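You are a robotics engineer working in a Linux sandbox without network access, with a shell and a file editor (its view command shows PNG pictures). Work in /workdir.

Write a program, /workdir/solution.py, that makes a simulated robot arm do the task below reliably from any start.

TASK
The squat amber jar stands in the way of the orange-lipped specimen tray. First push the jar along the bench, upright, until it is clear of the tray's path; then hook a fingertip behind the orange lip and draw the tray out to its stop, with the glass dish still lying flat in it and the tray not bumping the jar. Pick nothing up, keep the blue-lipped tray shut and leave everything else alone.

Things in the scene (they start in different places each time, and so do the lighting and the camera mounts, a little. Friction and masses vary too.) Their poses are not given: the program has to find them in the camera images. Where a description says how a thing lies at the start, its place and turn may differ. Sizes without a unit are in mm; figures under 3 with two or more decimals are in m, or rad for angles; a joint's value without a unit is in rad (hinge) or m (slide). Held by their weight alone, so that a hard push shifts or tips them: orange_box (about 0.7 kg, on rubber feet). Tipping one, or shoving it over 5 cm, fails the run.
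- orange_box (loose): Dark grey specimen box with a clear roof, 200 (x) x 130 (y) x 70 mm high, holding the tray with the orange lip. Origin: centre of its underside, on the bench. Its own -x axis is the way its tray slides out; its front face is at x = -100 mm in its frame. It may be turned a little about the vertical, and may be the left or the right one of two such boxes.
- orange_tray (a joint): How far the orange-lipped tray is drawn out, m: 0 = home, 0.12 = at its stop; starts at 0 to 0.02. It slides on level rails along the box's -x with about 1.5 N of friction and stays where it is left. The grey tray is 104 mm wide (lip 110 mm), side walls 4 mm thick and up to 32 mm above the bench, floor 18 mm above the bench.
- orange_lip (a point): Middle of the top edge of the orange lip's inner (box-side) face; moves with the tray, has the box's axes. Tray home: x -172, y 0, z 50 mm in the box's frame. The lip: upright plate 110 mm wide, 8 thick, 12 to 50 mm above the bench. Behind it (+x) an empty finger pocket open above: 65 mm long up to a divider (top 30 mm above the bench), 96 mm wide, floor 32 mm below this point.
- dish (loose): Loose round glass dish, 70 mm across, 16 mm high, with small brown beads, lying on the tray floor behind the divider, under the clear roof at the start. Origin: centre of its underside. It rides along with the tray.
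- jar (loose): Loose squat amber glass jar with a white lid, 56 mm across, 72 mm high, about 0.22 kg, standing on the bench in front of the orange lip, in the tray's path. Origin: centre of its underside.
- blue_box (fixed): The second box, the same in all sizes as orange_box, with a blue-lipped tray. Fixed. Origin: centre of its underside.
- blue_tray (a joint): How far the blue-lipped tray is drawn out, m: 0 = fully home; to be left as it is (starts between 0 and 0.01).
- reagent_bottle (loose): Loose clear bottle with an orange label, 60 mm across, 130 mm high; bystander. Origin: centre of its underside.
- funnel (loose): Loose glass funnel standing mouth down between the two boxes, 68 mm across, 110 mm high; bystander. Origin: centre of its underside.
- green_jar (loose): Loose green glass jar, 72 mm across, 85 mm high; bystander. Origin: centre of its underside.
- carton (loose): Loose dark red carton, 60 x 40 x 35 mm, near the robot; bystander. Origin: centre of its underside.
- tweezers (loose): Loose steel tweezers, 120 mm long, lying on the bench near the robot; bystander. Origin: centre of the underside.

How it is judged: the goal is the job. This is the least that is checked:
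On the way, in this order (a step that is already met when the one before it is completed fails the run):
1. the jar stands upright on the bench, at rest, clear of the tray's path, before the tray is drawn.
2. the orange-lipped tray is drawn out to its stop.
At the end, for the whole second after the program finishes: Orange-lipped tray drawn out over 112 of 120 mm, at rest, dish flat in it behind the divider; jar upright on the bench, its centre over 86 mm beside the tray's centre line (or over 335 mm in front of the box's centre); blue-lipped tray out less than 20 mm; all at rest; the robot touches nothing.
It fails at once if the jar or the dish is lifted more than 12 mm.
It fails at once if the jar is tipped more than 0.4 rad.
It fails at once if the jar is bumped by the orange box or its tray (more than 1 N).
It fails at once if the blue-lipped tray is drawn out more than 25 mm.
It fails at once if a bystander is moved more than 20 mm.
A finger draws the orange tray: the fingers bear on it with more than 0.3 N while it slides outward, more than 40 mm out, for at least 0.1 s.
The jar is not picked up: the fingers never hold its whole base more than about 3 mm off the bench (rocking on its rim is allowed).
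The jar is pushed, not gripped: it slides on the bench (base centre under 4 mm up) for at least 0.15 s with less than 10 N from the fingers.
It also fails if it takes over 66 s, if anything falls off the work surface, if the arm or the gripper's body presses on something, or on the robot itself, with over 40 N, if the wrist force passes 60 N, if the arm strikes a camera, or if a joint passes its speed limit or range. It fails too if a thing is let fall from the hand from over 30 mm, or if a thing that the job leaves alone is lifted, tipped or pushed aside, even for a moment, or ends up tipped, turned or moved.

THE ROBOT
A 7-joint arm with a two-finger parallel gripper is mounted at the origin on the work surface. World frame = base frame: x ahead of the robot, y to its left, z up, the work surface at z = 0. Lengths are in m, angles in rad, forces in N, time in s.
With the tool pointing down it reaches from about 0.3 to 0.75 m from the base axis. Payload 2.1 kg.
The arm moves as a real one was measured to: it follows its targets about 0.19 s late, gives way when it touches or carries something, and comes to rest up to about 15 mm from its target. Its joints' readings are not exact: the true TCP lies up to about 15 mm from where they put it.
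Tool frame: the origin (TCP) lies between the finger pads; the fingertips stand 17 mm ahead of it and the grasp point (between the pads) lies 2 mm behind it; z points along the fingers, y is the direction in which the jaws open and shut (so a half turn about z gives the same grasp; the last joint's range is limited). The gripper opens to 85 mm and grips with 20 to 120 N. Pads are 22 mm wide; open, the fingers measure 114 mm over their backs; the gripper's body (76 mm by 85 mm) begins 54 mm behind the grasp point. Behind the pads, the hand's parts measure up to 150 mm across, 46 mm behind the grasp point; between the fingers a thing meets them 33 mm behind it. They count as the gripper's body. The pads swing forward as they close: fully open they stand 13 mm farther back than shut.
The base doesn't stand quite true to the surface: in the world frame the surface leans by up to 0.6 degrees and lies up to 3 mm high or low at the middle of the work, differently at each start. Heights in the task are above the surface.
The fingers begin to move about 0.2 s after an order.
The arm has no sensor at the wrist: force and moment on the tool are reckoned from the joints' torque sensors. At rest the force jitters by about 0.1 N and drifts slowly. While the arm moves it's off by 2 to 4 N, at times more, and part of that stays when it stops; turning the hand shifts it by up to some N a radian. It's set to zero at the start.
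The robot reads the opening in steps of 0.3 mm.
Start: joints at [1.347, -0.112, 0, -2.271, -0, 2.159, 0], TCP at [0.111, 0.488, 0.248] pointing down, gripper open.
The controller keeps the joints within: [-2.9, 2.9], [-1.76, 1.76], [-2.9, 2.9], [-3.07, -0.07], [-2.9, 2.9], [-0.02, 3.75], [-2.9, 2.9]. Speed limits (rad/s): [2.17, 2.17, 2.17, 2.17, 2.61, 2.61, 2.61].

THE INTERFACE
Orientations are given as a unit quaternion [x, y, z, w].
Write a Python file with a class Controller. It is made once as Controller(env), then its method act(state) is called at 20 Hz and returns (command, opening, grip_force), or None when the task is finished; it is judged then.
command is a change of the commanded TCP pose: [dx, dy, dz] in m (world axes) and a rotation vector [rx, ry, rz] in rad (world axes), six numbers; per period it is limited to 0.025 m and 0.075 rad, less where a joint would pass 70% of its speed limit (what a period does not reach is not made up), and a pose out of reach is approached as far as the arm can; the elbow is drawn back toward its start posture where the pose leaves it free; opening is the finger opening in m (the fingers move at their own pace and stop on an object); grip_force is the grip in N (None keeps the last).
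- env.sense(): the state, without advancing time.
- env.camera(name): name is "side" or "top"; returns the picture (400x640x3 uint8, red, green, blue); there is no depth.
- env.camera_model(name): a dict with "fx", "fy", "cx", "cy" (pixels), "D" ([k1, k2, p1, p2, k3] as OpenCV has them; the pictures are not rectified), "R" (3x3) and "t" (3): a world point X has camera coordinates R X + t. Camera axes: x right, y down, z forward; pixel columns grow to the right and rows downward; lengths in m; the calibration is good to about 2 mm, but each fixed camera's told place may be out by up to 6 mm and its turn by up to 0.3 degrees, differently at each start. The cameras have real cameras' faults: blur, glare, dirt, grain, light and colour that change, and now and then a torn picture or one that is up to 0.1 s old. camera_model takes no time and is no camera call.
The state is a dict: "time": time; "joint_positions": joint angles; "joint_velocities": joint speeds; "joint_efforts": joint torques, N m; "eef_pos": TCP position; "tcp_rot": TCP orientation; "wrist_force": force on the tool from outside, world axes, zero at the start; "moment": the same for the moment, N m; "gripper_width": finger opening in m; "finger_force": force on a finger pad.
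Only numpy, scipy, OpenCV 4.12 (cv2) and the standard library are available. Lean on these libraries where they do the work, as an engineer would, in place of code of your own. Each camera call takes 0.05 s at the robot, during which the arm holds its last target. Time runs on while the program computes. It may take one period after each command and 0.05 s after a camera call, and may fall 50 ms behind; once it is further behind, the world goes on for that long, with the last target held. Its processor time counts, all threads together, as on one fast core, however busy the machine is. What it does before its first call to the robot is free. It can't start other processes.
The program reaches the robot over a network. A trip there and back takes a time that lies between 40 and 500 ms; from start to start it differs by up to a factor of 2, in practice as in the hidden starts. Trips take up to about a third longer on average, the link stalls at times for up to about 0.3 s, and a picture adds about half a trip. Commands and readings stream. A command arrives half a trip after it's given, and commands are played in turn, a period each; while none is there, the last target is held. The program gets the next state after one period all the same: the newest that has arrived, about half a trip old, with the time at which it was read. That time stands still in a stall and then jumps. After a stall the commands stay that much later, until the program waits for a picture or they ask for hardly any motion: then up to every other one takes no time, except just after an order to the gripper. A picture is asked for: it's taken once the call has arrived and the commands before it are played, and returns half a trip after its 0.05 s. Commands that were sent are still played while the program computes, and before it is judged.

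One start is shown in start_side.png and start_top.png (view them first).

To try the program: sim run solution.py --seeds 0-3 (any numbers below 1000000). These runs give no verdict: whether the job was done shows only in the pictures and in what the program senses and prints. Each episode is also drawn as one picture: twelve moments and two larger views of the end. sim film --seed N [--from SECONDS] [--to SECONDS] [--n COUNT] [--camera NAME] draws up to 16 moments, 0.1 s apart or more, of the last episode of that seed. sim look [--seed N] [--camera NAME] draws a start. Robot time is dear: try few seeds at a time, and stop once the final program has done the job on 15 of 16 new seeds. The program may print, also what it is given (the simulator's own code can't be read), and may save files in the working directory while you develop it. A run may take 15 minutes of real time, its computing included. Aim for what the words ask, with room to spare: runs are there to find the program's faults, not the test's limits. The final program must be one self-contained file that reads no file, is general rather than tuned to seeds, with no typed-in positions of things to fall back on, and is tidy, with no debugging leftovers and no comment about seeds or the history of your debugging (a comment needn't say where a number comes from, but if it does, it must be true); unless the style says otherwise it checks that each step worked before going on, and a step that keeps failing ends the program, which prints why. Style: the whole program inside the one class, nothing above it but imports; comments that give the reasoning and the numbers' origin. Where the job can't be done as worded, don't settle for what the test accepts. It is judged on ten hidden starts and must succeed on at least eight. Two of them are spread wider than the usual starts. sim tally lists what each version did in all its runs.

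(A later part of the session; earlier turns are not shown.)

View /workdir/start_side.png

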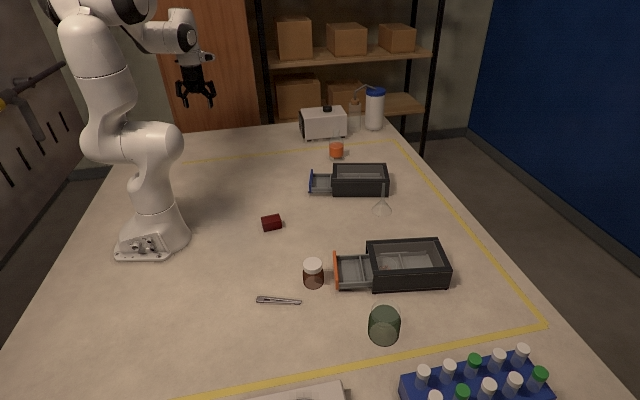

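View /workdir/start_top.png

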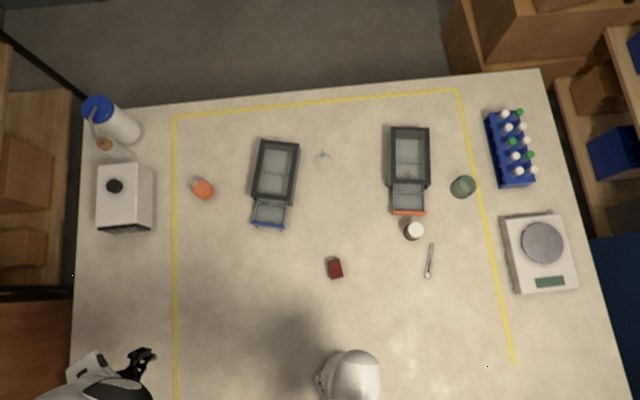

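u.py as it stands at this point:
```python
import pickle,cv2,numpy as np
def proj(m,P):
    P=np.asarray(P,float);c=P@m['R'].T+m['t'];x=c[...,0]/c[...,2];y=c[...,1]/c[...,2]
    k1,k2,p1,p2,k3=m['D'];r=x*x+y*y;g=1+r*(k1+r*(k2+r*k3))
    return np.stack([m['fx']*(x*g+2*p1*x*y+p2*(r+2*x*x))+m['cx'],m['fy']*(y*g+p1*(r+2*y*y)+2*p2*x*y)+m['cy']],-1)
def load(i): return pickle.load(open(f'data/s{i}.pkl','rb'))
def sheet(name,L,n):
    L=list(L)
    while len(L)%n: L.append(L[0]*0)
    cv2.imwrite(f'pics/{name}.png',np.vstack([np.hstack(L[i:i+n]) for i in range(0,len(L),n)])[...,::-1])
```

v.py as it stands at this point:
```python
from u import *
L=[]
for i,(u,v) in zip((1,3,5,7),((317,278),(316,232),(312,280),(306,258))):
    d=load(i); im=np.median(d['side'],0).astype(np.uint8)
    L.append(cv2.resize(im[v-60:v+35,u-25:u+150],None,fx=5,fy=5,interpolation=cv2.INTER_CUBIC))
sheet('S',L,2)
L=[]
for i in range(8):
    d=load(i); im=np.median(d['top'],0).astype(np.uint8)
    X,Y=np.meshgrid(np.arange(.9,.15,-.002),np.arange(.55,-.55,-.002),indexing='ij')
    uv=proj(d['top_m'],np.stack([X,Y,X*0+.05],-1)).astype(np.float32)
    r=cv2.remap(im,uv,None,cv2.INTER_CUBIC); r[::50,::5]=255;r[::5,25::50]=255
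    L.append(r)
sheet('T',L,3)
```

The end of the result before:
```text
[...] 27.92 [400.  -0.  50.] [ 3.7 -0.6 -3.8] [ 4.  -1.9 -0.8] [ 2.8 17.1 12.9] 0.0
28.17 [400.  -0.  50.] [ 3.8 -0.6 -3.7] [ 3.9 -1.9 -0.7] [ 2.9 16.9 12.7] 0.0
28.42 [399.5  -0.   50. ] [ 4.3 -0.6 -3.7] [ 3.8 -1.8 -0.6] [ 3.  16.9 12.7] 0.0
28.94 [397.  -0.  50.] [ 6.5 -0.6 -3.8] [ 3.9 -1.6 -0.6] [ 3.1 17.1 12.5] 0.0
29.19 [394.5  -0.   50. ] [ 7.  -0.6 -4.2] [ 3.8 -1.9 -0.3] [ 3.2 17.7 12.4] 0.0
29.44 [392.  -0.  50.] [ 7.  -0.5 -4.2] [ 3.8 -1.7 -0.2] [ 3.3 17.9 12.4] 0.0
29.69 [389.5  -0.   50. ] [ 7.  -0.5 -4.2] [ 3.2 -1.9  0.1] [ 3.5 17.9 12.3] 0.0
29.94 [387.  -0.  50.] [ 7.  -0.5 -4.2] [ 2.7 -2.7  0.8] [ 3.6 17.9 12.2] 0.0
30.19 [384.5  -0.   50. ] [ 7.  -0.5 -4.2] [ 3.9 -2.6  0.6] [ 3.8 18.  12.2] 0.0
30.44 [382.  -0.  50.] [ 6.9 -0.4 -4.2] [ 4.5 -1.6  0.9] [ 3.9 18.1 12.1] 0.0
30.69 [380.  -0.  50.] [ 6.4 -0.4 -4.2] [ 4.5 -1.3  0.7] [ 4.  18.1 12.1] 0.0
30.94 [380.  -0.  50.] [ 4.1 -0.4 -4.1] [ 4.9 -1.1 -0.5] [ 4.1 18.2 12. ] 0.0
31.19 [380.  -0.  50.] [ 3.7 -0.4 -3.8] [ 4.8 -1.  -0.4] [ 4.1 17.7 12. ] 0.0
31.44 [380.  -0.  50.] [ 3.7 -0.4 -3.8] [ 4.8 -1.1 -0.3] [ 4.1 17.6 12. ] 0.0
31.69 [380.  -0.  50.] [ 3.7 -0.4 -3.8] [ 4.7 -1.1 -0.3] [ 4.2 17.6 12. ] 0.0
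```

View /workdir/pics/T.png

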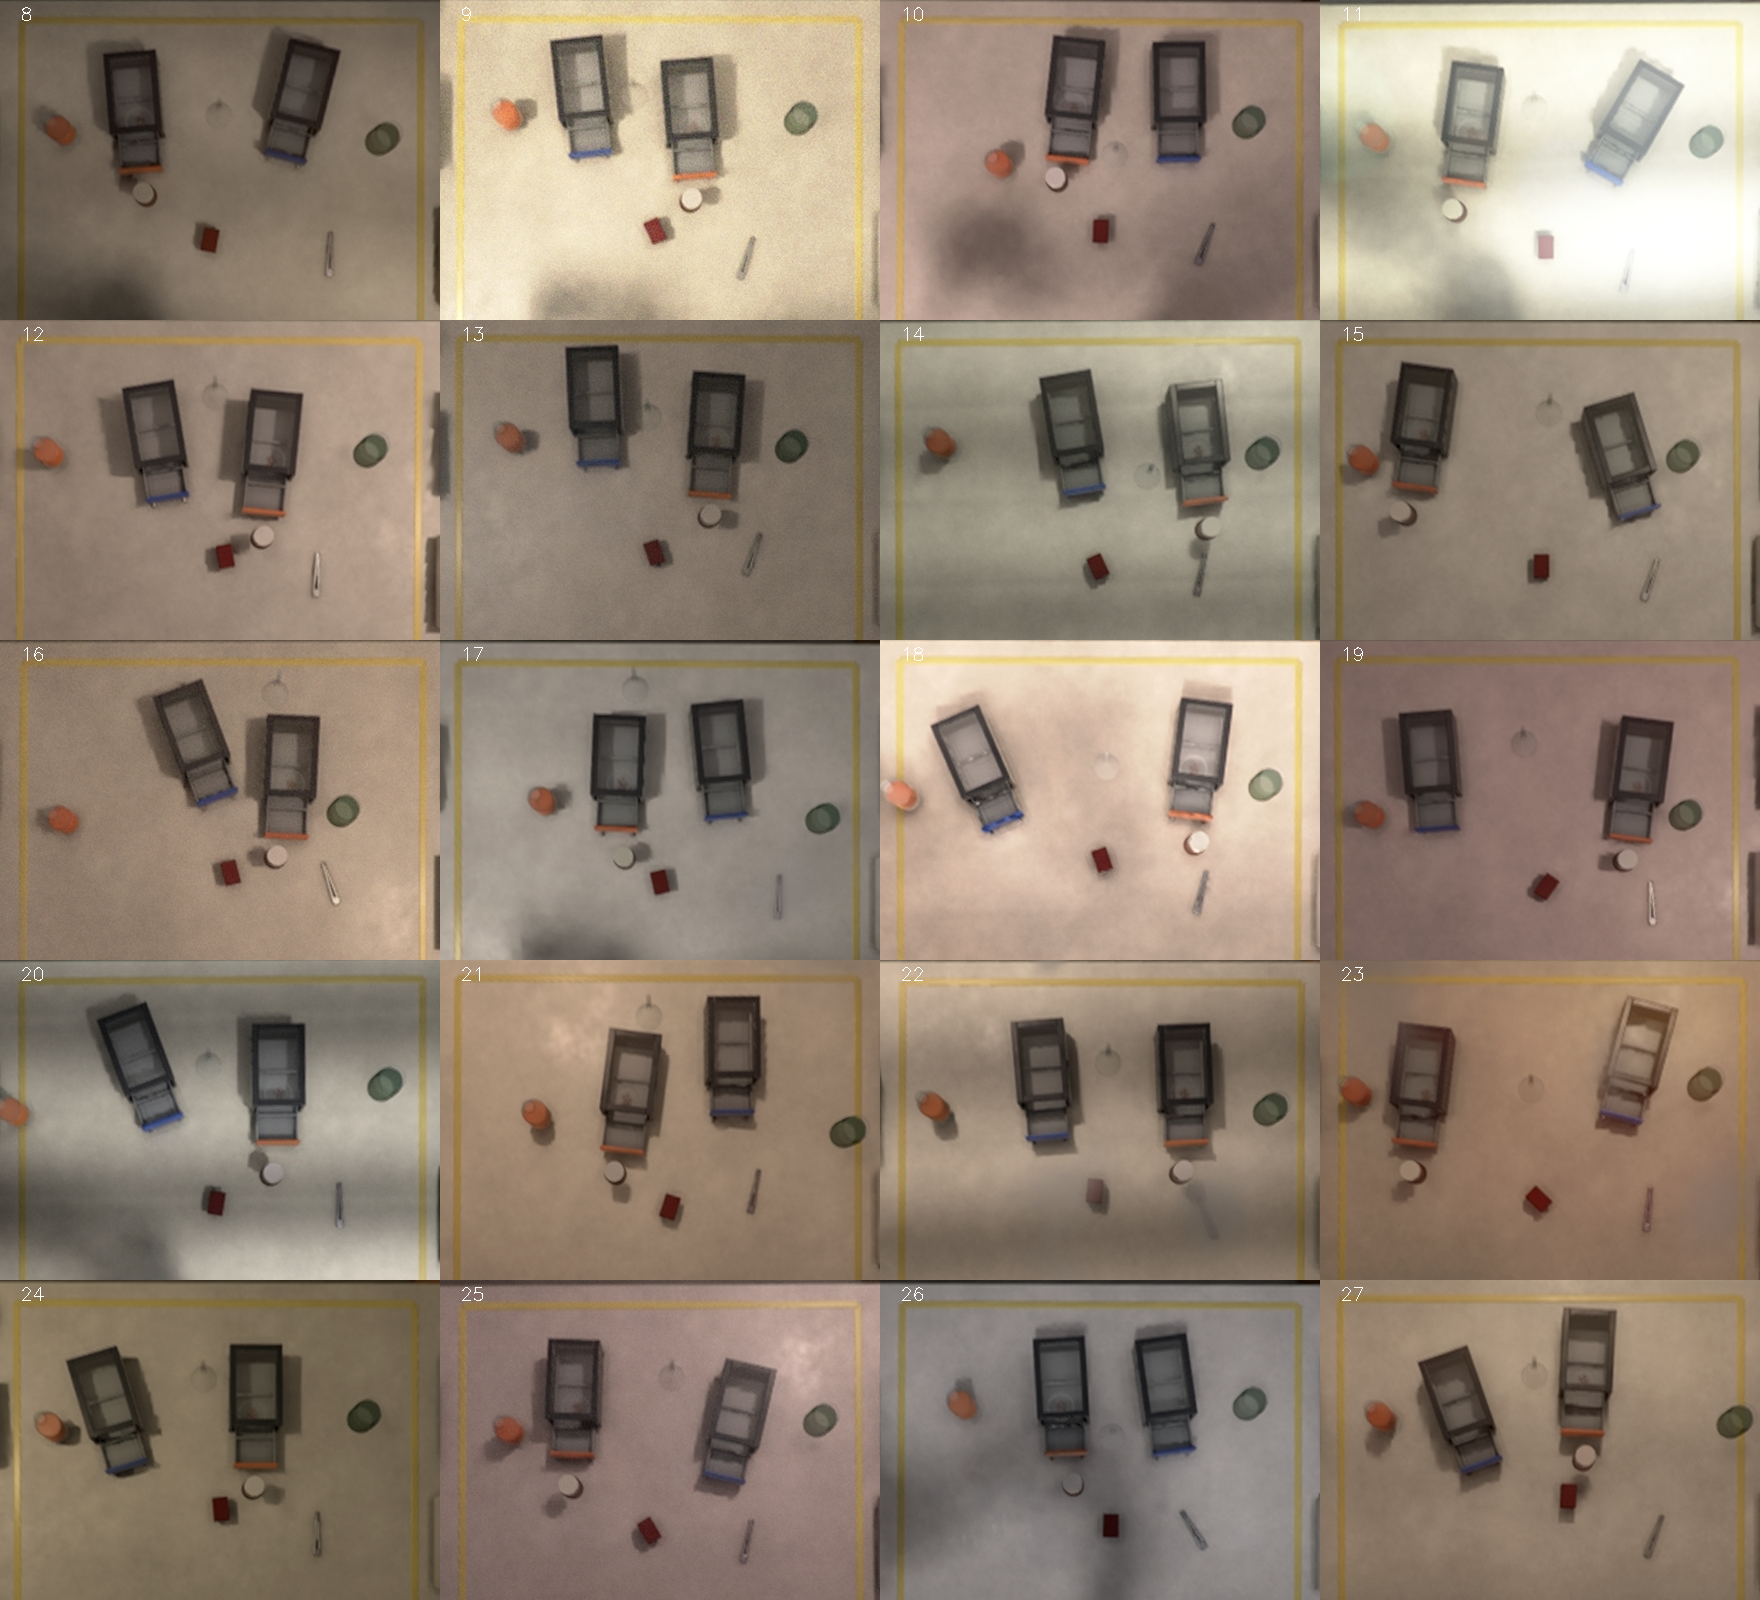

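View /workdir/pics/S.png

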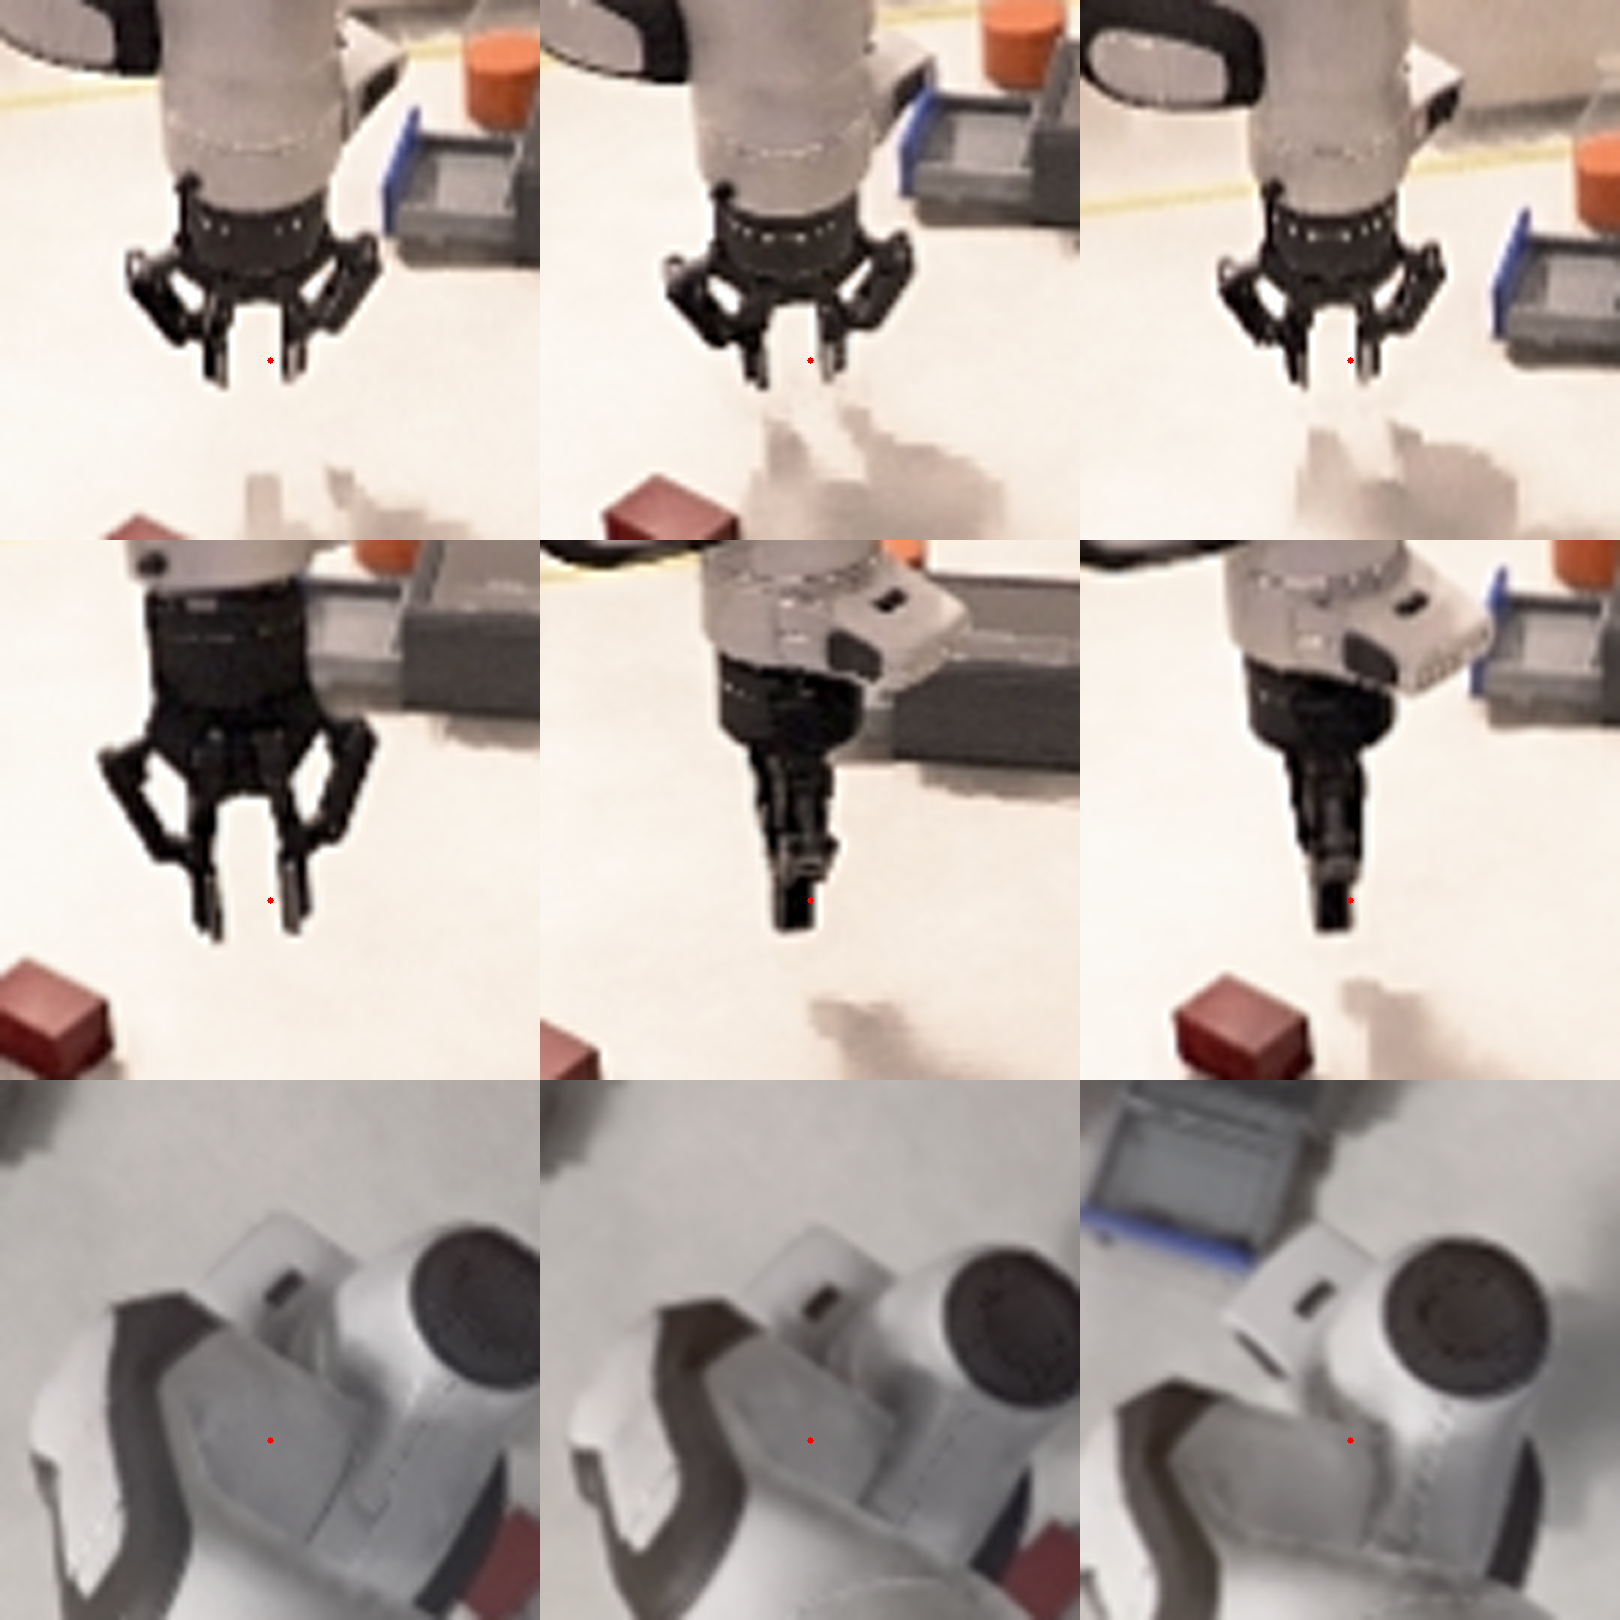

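```bash
cd /workdir; cat > vis.py <<'E'
import cv2
import numpy as np
from scipy.spatial.transform import Rotation


class Controller:
    # ------------------------------------------------------------------ shapes
    # A shape is a list of (corner points, colour): convex solids, painted in
    # that order. Main sizes are the task's; details (lid, label, window, hand
    # links) and colours were read off camera pictures. A colour is the red,
    # green and blue brightness as a share of the bench's, or one share for grey.
    ORANGE = (0.95, 0.52, 0.33)
    BLUE = (0.28, 0.36, 0.75)

    @staticmethod
    def block(xs, ys, zs):
        """Corners of a cuboid given by its limits in mm."""
        return np.array([(x, y, z) for x in xs for y in ys for z in zs]) / 1000

    @staticmethod
    def turned(*rings):
        """Points on a round solid given by (radius, height) pairs in mm."""
        angles = np.linspace(0, 2 * np.pi, 24, endpoint=False)
        return np.array([(r * np.cos(a), r * np.sin(a), z) for r, z in rings for a in angles]) / 1000

    def tray_shape(self, colour):
        """Finger pocket and lip; the origin is on the bench under the lip's inner face."""
        return [(self.block((0, 72), (-52, 52), (14, 32)), 0.5),
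                (self.block((-8, 0), (-55, 55), (12, 50)), colour)]

    def box_shape(self, colour, drawn):
        tray = [(p - (0.172 + drawn, 0, 0), c) for p, c in self.tray_shape(colour)]
        return [(self.block((-172 - 1000 * drawn, -100), (-52, 52), (14, 32)), 0.5),
                (self.block((-100, 100), (-65, 65), (3, 70)), 0.25),
                (self.block((-86, 86), (-51, 51), (70,)), 0.45), tray[1]]

    def jar_shape(self):
        return [(self.turned((27, 0), (28, 3), (28, 48), (23, 58)), (0.42, 0.26, 0.2)),
                (self.turned((25, 3)), (0.58, 0.42, 0.36)),
                (self.turned((24.5, 58), (24.5, 72)), 0.8),
                (self.turned((24.5, 72)), 1.1)]

    def bystander_shapes(self):
        """Name: (shape, turns to try), the most striking first."""
        half_turn = np.linspace(0, np.pi, 18, endpoint=False)
        return {
            "bottle": ([(self.turned((30, 0), (30, 95), (13, 130)), 0.95),
                        (self.turned((30, 25), (30, 70)), self.ORANGE)], [0]),
            "green jar": ([(self.turned((36, 0), (36, 65), (32, 85)), 0.9),
                           (self.turned((36, 0), (36, 60), (31, 70)), (0.4, 0.52, 0.4))], [0]),
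            "carton": ([(self.block((-30, 30), (-20, 20), (0, 35)), (0.42, 0.14, 0.14))], half_turn[::3]),
            "tweezers": ([(self.block((-60, 60), (-5, 5), (0, 4)), 0.6)], half_turn),
            "funnel": ([(self.turned((34, 0), (5, 55)), 0.8), (self.turned((31, 0), (2, 52)), 0.95),
                        (self.turned((5, 55), (4, 110)), 0.82)], [0]),
        }

    @staticmethod
    def placed(shape, position, rotation):
        return [(rotation.apply(points) + position, colour) for points, colour in shape]

    def on_bench(self, shape, xy, yaw):
        return self.placed(shape, (*xy, 0), Rotation.from_rotvec((0, 0, yaw)))

    # ------------------------------------------------------------------ vision
    def project(self, camera, points):
        m = self.cameras[camera]
        x, y, z = (np.reshape(points, (-1, 3)) @ m["R"].T + m["t"]).T
        x, y = x / z, y / z
        k1, k2, p1, p2, k3 = m["D"]
        r = x * x + y * y
        g = 1 + r * (k1 + r * (k2 + r * k3))
        return np.c_[m['fx']*(x*g+2*p1*x*y+p2*(r+2*x*x))+m['cx'],m['fy']*(y*g+p1*(r+2*y*y)+2*p2*x*y)+m['cy']]

    @staticmethod
    def contrast(picture):
        mix = np.array([[1 / 3, 1 / 3, 1 / 3], [1.2, -1.2, 0], [0.4, 0.4, -0.8]])
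        log = cv2.transform(np.log(picture + np.float32(15)), mix)
        return cv2.GaussianBlur(log, (0, 0), 0.7) - cv2.GaussianBlur(log, (0, 0), 2.5)

    def render(self, camera, solids):
        fine, border = 3, 7
        outlines = [self.project(camera, points) for points, _ in solids]
        corner = np.floor(np.vstack(outlines).min(0)).astype(int) - border
        width, height = np.ceil(np.vstack(outlines).max(0)).astype(int) + border - corner
        canvas = np.full((height * fine, width * fine, 3), 150, np.uint8)
        for outline, (_, colour) in zip(outlines, solids):
            corners = np.round(((outline - corner + 0.5) * fine - 0.5) * 16).astype(np.int32)
            cv2.fillConvexPoly(canvas, cv2.convexHull(corners), (np.ones(3) * colour * 150).tolist(), shift=4)
        picture = cv2.resize(canvas, (width, height), interpolation=cv2.INTER_AREA)
        mask = cv2.dilate(np.float32((picture != 150).any(2)), np.ones((7, 7)))
        return self.contrast(cv2.GaussianBlur(np.float32(picture), (0, 0), 0.6)), mask, corner

    def match(self, image, template, mask, corner, shifts):
        reach = np.ceil(np.abs(shifts).max(0)).astype(int) + 2
        size = np.array(mask.shape[::-1]) + 2 * reach
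        window = cv2.warpAffine(image, np.c_[np.eye(2), reach - corner], size.tolist(), flags=cv2.INTER_NEAREST)
        template = template * mask[..., None]
        power = np.sum(template ** 2)
        energy = cv2.matchTemplate(np.einsum("ijk,ijk->ij", window, window), mask, cv2.TM_CCORR)
        score = cv2.matchTemplate(window, template, cv2.TM_CCORR) / np.sqrt(power * (energy + 0.05 * power))
        return cv2.remap(score, np.float32(shifts + reach)[None], None, cv2.INTER_CUBIC)[0]

    @staticmethod
    def grid(xs, ys):
        return np.stack(np.meshgrid(xs, ys), -1).reshape(-1, 2)

    def fit(self, views, solids, reach, any_sign=False):
        steps = np.linspace(-reach, reach, 41)
        moves = self.grid(steps, steps)
        centre = np.vstack([points for points, _ in solids]).mean(0)
        total = 0
        for camera, image in views.items():
            shifts = self.project(camera, centre + np.c_[moves, np.zeros(len(moves))]) - self.project(camera, centre)
            score = self.match(image, *self.render(camera, solids), shifts)
            total = total + (np.abs(score) if any_sign else score) / len(views)
        return total.max(), moves[total.argmax()]

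    def search(self, views, shape, places, yaws, reach, any_sign=False):
        fits = []
        for xy in places:
            for yaw in yaws:
                score, move = self.fit(views, self.on_bench(shape, xy, yaw), reach, any_sign)
                fits.append((score, xy + move, yaw))
        return max(fits, key=lambda f: f[0])
E
cat > t1.py <<'E'
from u import *
from vis import Controller as C
import time
cv2.setNumThreads(1)
np.set_printoptions(suppress=True,precision=1,linewidth=200)
for i in range(28):
    d=load(i);c=C();c.cameras={n:d[n+'_m'] for n in('side','top')}
    t=time.process_time()
    V={n:c.contrast(np.float32(np.median(d[n],0))) for n in c.cameras}
    tiles=c.grid(np.arange(.3,.8,.15),np.arange(-.45,.5,.15))
    s,lip,yaw=c.search({'top':V['top']},c.tray_shape(c.ORANGE),tiles,np.arange(-.6,.61,.2),.08)
    out=f'{i} {s:.2f} {time.process_time()-t:.2f}s';R={}
    for n in('top','side'):
        v={n:V[n]}
        s,l,y=c.search(v,c.tray_shape(c.ORANGE),[lip],yaw+np.arange(-.15,.151,.015),.03)
        s,l,y=c.search(v,c.tray_shape(c.ORANGE),[l],[y],.006)
        yb=y;e=.01
        sh=lambda e:[(p+(.172+e,0,0),k) for p,k in c.box_shape(c.ORANGE,e)]
        for it in range(2):
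            sb,lb,yb=c.search(v,sh(e),[l],yb+np.arange(-.08,.081,.01)/(1+2*it),.01)
            (sb,lb,yb),e=max(((c.search(v,sh(e),[l],[yb],.01),e) for e in np.arange(-.006,.028,.001)),key=lambda f:f[0][0])
        u=np.array([np.cos(yb),np.sin(yb)])
        sj,j,_=c.search(v,c.jar_shape(),[l-.07*u],[0],.08);sj,j,_=c.search(v,c.jar_shape(),[j],[0],.008)
        R[n]=(l,lb,j,y,yb,e);out+=f' |{s:.2f} {sb:.2f} {sj:.2f} yaw {y*57.3:5.1f} {yb*57.3:5.1f} e {e*1e3:3.0f}'
    a,b=R['top'],R['side'];r=a[2]-a[0]
    print(out,'d',(b[0]-a[0])*1e3,(b[1]-a[1]-b[0]+a[0])*1e3,(b[2]-a[2]-b[0]+a[0])*1e3,'jar',np.array([r@u,u[0]*r[1]-u[1]*r[0]])*1e3)
E
python3 t1.py
```

```text
0 0.50 0.61s |0.54 0.67 0.88 yaw  -9.7  -7.8 e  18 |0.54 0.75 0.82 yaw  -8.9  -9.1 e  20 d [-9.   2.1] [0. 0.] [1.4 1.9] jar [-62.1 -15.2]
1 0.40 0.45s |0.52 0.69 0.90 yaw   7.2   8.1 e  -5 |0.40 0.68 0.87 yaw   4.6   7.3 e  -2 d [  3.9 -18.6] [-2.5 -0.5] [1.5 4.2] jar [-87.4  -1.3]
2 0.50 0.44s |0.58 0.81 0.92 yaw  -6.3  -6.5 e  11 |0.44 0.65 0.80 yaw  -6.3  -6.7 e  12 d [-3.3  4.8] [-2.  -3.5] [-0.8 -1.4] jar [-70.9  10.9]
3 0.47 0.43s |0.46 0.65 0.90 yaw  -0.9   1.4 e   1 |0.40 0.32 0.81 yaw  -0.0   1.9 e  -2 d [-3.3 -6.3] [-2. -8.] [2.8 1.4] jar [-75.1  26.4]
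4 0.43 0.43s |0.48 0.69 0.86 yaw  -6.3  -7.3 e   5 |0.45 0.75 0.85 yaw  -8.0  -7.6 e  10 d [-3.9 -4.5] [0. 5.] [4.1 7.3] jar [-66.9  -8.5]
5 0.61 0.44s |0.73 0.69 0.82 yaw  -5.2  -3.8 e  15 |0.51 0.72 0.82 yaw  -4.3  -4.1 e  18 d [ 1.5 -1.2] [-2. -3.] [-0.4 -1.3] jar [-56.3  21.1]
6 0.42 0.44s |0.50 0.54 0.89 yaw  -4.3  -2.2 e  -2 |0.51 0.78 0.88 yaw  -3.4  -3.1 e   0 d [2.7 3.9] [1.5 5. ] [2.8 5.8] jar [-77.5  11.4]
7 0.47 0.43s |0.52 0.65 0.87 yaw  -5.2  -4.6 e   8 |0.50 0.64 0.85 yaw  -4.3  -4.7 e   7 d [-2.7 -0.3] [1. 3.] [-0.4  3.7] jar [-72.5   0.9]
8 0.42 0.44s |0.47 0.67 0.90 yaw   6.0   4.3 e   5 |0.54 0.80 0.84 yaw   4.3   4.7 e   5 d [ -5.7 -19.8] [1.  3.5] [ 2.8 10.3] jar [-70.   -8.8]
9 0.56 0.43s |0.61 0.74 0.89 yaw   4.3   4.9 e   6 |0.51 0.73 0.81 yaw   2.6   5.1 e   6 d [-12.   -1.8] [-1. -3.] [0.  2.2] jar [-64.   17.8]
10 0.38 0.44s |0.43 0.65 0.84 yaw  -8.0  -6.3 e  17 |0.50 0.72 0.80 yaw  -8.0  -6.7 e  20 d [-2.4 14.7] [ 0. -3.] [0.9 0.1] jar [-60.2  22.8]
11 0.58 0.44s |0.60 0.65 0.86 yaw  -8.0  -7.6 e  10 |0.63 0.80 0.88 yaw  -8.0  -7.8 e  13 d [ 6.6 -2.7] [0. 4.] [0.  3.4] jar [-79.1  13.4]
12 0.38 0.46s |0.39 0.10 0.32 yaw   8.9   9.6 e  26 |0.21 0.11 0.28 yaw   5.4   1.1 e   6 d [-30.6 -15.9] [-14.5  -8. ] [ 2.2 56.4] jar [-107.7    9.4]
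13 0.61 0.45s |0.68 0.80 0.85 yaw  -4.3  -4.5 e  17 |0.46 0.73 0.79 yaw  -4.3  -4.9 e  18 d [-7.8 -3.9] [-2.   0.5] [0.  4.1] jar [-57.2  -4.2]
14 0.37 0.45s |0.39 0.09 0.37 yaw   8.9   6.6 e  27 |0.20 0.09 0.28 yaw   8.0  12.0 e   7 d [-26.4 -29.1] [-12.   -4.5] [ 1.1 73. ] jar [-102.2   15.2]
15 0.46 0.44s |0.49 0.69 0.87 yaw  -6.3  -7.8 e  17 |0.33 0.75 0.62 yaw -10.6  -6.8 e  14 d [ -7.2 -30.9] [ 5.5 15.5] [ 6.2 24.3] jar [-74.9  15.6]
16 0.51 0.45s |0.56 0.69 0.89 yaw  -1.7  -3.1 e  16 |0.74 0.72 0.76 yaw  -2.6  -2.2 e  16 d [ 2.1 -2.4] [2.  4.5] [0.4 7.4] jar [-58.   21.9]
17 0.49 0.45s |0.51 0.76 0.87 yaw  -3.4  -1.9 e  -3 |0.43 0.72 0.76 yaw  -2.6  -1.8 e  -1 d [ 2.4 -3.9] [-0.5 -3.5] [0.4 0.3] jar [-76.6 -20.5]
18 0.43 0.44s |0.45 0.72 0.88 yaw  -8.0  -7.1 e   1 |0.39 0.72 0.88 yaw  -7.2  -7.4 e   3 d [-0.6  3.3] [1. 4.] [0.4 2.7] jar [-74.  -25.5]
19 0.44 0.44s |0.48 0.56 0.91 yaw  -6.3  -8.4 e  16 |0.75 0.79 0.89 yaw  -8.0  -7.1 e  17 d [ -3.  -15.9] [0.  3.5] [0.2 8. ] jar [-59.4   0.5]
20 0.51 0.45s |0.49 0.64 0.87 yaw   2.6   0.5 e   9 |0.51 0.78 0.87 yaw  -0.0   1.5 e   8 d [ -2.4 -11.4] [1.5 8. ] [ 2.4 10.3] jar [-85.7  12.1]
21 0.44 0.44s |0.52 0.49 0.87 yaw  -8.0  -7.3 e  13 |0.51 0.71 0.81 yaw  -8.0  -7.4 e  13 d [ -8.7 -13.8] [-3.5 -3.5] [-0.4  2.6] jar [-61.9  11.7]
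22 0.54 0.43s |0.56 0.64 0.84 yaw   2.6   3.0 e   8 |0.43 0.52 0.85 yaw   0.9   2.2 e  10 d [-1.5  3.6] [0. 0.] [0.8 1.3] jar [-77.3  17.4]
23 0.41 0.43s |0.50 0.55 0.92 yaw  -7.2  -7.0 e   9 |0.62 0.77 0.87 yaw  -6.3  -6.3 e   9 d [-11.1  -6.9] [-1.5  2.5] [-0.1  4.4] jar [-76.1  -2.3]
24 0.45 0.42s |0.49 0.78 0.88 yaw  -0.0   0.6 e  14 |0.42 0.64 0.64 yaw   0.9   0.5 e  14 d [  1.5 -19.2] [0.5 0.5] [1.2 0.9] jar [-59.1   8.6]
25 0.46 0.43s |0.43 0.58 0.91 yaw  -0.0  -3.1 e   0 |0.54 0.77 0.88 yaw  -4.3  -2.6 e   3 d [ 8.7 -5.7] [0.5 7. ] [-0.4 15.4] jar [-83.4  -3.2]
26 0.47 0.43s |0.51 0.77 0.93 yaw   1.7   3.1 e   0 |0.41 0.78 0.88 yaw   1.7   4.0 e   2 d [  2.1 -13.5] [1. 5.] [3.3 9.2] jar [-89.1 -14.3]
27 0.54 0.42s |0.53 0.57 0.78 yaw  -1.7  -2.7 e  18 |0.45 0.70 0.84 yaw  -3.4  -3.4 e  16 d [-7.8 -2.4] [0. 4.] [-1.2  4.1] jar [-66.2  -9.9]
```

```bash
cd /workdir; cat > t2.py <<'E'
from u import *
from vis import Controller as C
from multiprocessing import Pool
cv2.setNumThreads(1)
B=C.block;T=C.turned
def box(p,e):
    e*=1e3;o=np.array([p['or'],p['og'],p['ob']])
    return [(B((-172-e,-100),(-52,52),(p['tz'],32)),p['tc']),(B((-172-e,-100),(-p['fw'],p['fw']),(p['fz'],)),p['fc']),(B((-100,100),(-65,65),(p['bz'],70)),p['bc']),(B((-100,100),(-65,65),(70,)),p['rc']),
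      (B((-p['wx'],p['wx']),(-p['wy'],p['wy']),(70,)),p['wc']),(B((-180-e,-172-e),(-55,55),(p['lz'],50)),o*p['ls']),(B((-180-e,-172-e),(-55,55),(50,)),o)]
def jar(p):
    return [(T((p['r0'],0),(28,4),(28,p['sz']),(22,p['lz2']+p['nz'])),(p['ar'],p['ag'],p['ab'])),(T((p['br'],3)),np.array((p['ar'],p['ag'],p['ab']))+p['bb']),(T((p['lr'],p['lz2']),(p['lr'],72)),p['l1']),(T((p['lr'],72)),p['l2'])]
pb=dict(**{'or':.95},og=.52,ob=.33,tz=14,tc=.42,fw=44,fz=25,fc=.52,bz=3,bc=.22,rc=.28,wx=86,wy=51,wc=.45,lz=12,ls=.75)
pj=dict(r0=27,sz=48,lz2=58,nz=0,ar=.42,ag=.26,ab=.2,br=25,bb=.16,lr=24.5,l1=.8,l2=1.1)
def prep(i):
    d=load(i);c=C();c.cameras={n:d[n+'_m'] for n in('side','top')}
    V={n:c.contrast(np.float32(np.median(d[n],0))) for n in c.cameras}
    s,b,yaw=c.search({'top':V['top']},box(pb,.01)[-2:],c.grid(np.arange(.6,.9,.15),np.arange(-.3,.35,.15)),np.arange(-.15,.16,.05),.08)
    s,b,yaw=c.search({'top':V['top']},box(pb,.01),[b],np.arange(-.2,.2,.02),.04)
    out=[]
    for n in V:
        v={n:V[n]};y=yaw;e=.01;q=b
        for it in range(2):
            s,q,y=c.search(v,box(pb,e),[q],y+np.arange(-.04,.041,.005),.025/(1+3*it))
            (s,q,y),e=max(((c.search(v,box(pb,e),[q],[y],.01),e) for e in np.arange(-.006,.028,.001)),key=lambda f:f[0][0])
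        u=np.array([np.cos(y),np.sin(y)])
        sj,j,_=c.search(v,jar(pj),[q-.25*u],[0],.08);sj,j,_=c.search(v,jar(pj),[j],[0],.008)
        if s>.45 and sj>.7: out.append((c,v,q,y,e,j))
        else: print('bad',i,n,s,sj)
    return out
with Pool(4) as P: D=sum(P.map(prep,range(28)),[])
def fb(p): return np.mean([c.fit(v,c.on_bench(box(p,e),q,y),.008)[0] for c,v,q,y,e,j in D])
def fj(p): return np.mean([c.fit(v,c.on_bench(jar(p),j,0),.008)[0] for c,v,q,y,e,j in D])
with Pool(4) as P:
  for f,p in((fb,pb),(fj,pj)):
    st={k:(.03 if 0<v<1.5 else 1) for k,v in p.items()}
    for it in range(5):
        for k in p:
            c=[{**p,k:p[k]+a*st[k]} for a in(0,-1,1,-2,2)];r=P.map(f,c);p=c[int(np.argmax(r))]
        print(max(r))
    print({k:round(v,2) for k,v in p.items()})
E
time OMP_NUM_THREADS=1 OPENBLAS_NUM_THREADS=1 python3 t2.py
```

```text
bad 3 side 0.30203986 0.81082654
bad 10 side 0.63223165 0.16936122
bad 10 top 0.54967403 0.13263875
bad 12 side 0.07276456 0.32436964
bad 12 top 0.14116693 0.2921033
bad 23 side 0.39515713 0.87070984
bad 23 top 0.2389146 0.9194612
bad 1 side 0.64703393 0.15332446
bad 1 top 0.5801762 0.23438206
bad 8 side 0.30315414 0.8499961
bad 8 top 0.35389775 0.47193196
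bad 24 side 0.66034925 0.6464325
bad 4 side 0.3758734 0.8466825
bad 4 top 0.32074136 0.8499496
bad 14 side 0.6713421 0.3040059
bad 14 top 0.600348 0.37045982
bad 15 side 0.7444329 0.61258805
0.71511936
0.72348934
0.728137
0.73188704
0.7337156
{'or': 0.95, 'og': 0.64, 'ob': 0.51, 'tz': 4, 'tc': 0.48, 'fw': 39, 'fz': 23, 'fc': 0.55, 'bz': 1, 'bc': 0.43, 'rc': 0.34, 'wx': 84, 'wy': 48, 'wc': 0.57, 'lz': 15, 'ls': 1.02}
0.87990326
0.88813186
0.8906256
0.89176327
0.89188963
{'r0': 21, 'sz': 39, 'lz2': 58, 'nz': -5, 'ar': 0.36, 'ag': 0.26, 'ab': 0.23, 'br': 23, 'bb': 0.22, 'lr': 25.5, 'l1': 0.77, 'l2': 1.16}

real	0m30.157s
user	1m21.477s
sys	0m0.398s
```

```bash
cd /workdir; cat > v.py <<'E'
from u import *
from vis import Controller as C
L=[]
for i in (3,12,15,24,22,11):
    d=load(i)
    for n,sl in(('side',np.s_[130:330,230:480]),('top',np.s_[100:300,210:460])):
        im=np.float32(np.median(d[n],0));f=C.contrast(im)
        L+=[cv2.resize(np.uint8(a)[sl],None,fx=1.8,fy=1.8) for a in(im,np.clip(128+f*500,0,255))]
sheet('S',L[:20],4)
E
python3 v.py
```

View /workdir/pics/S.png

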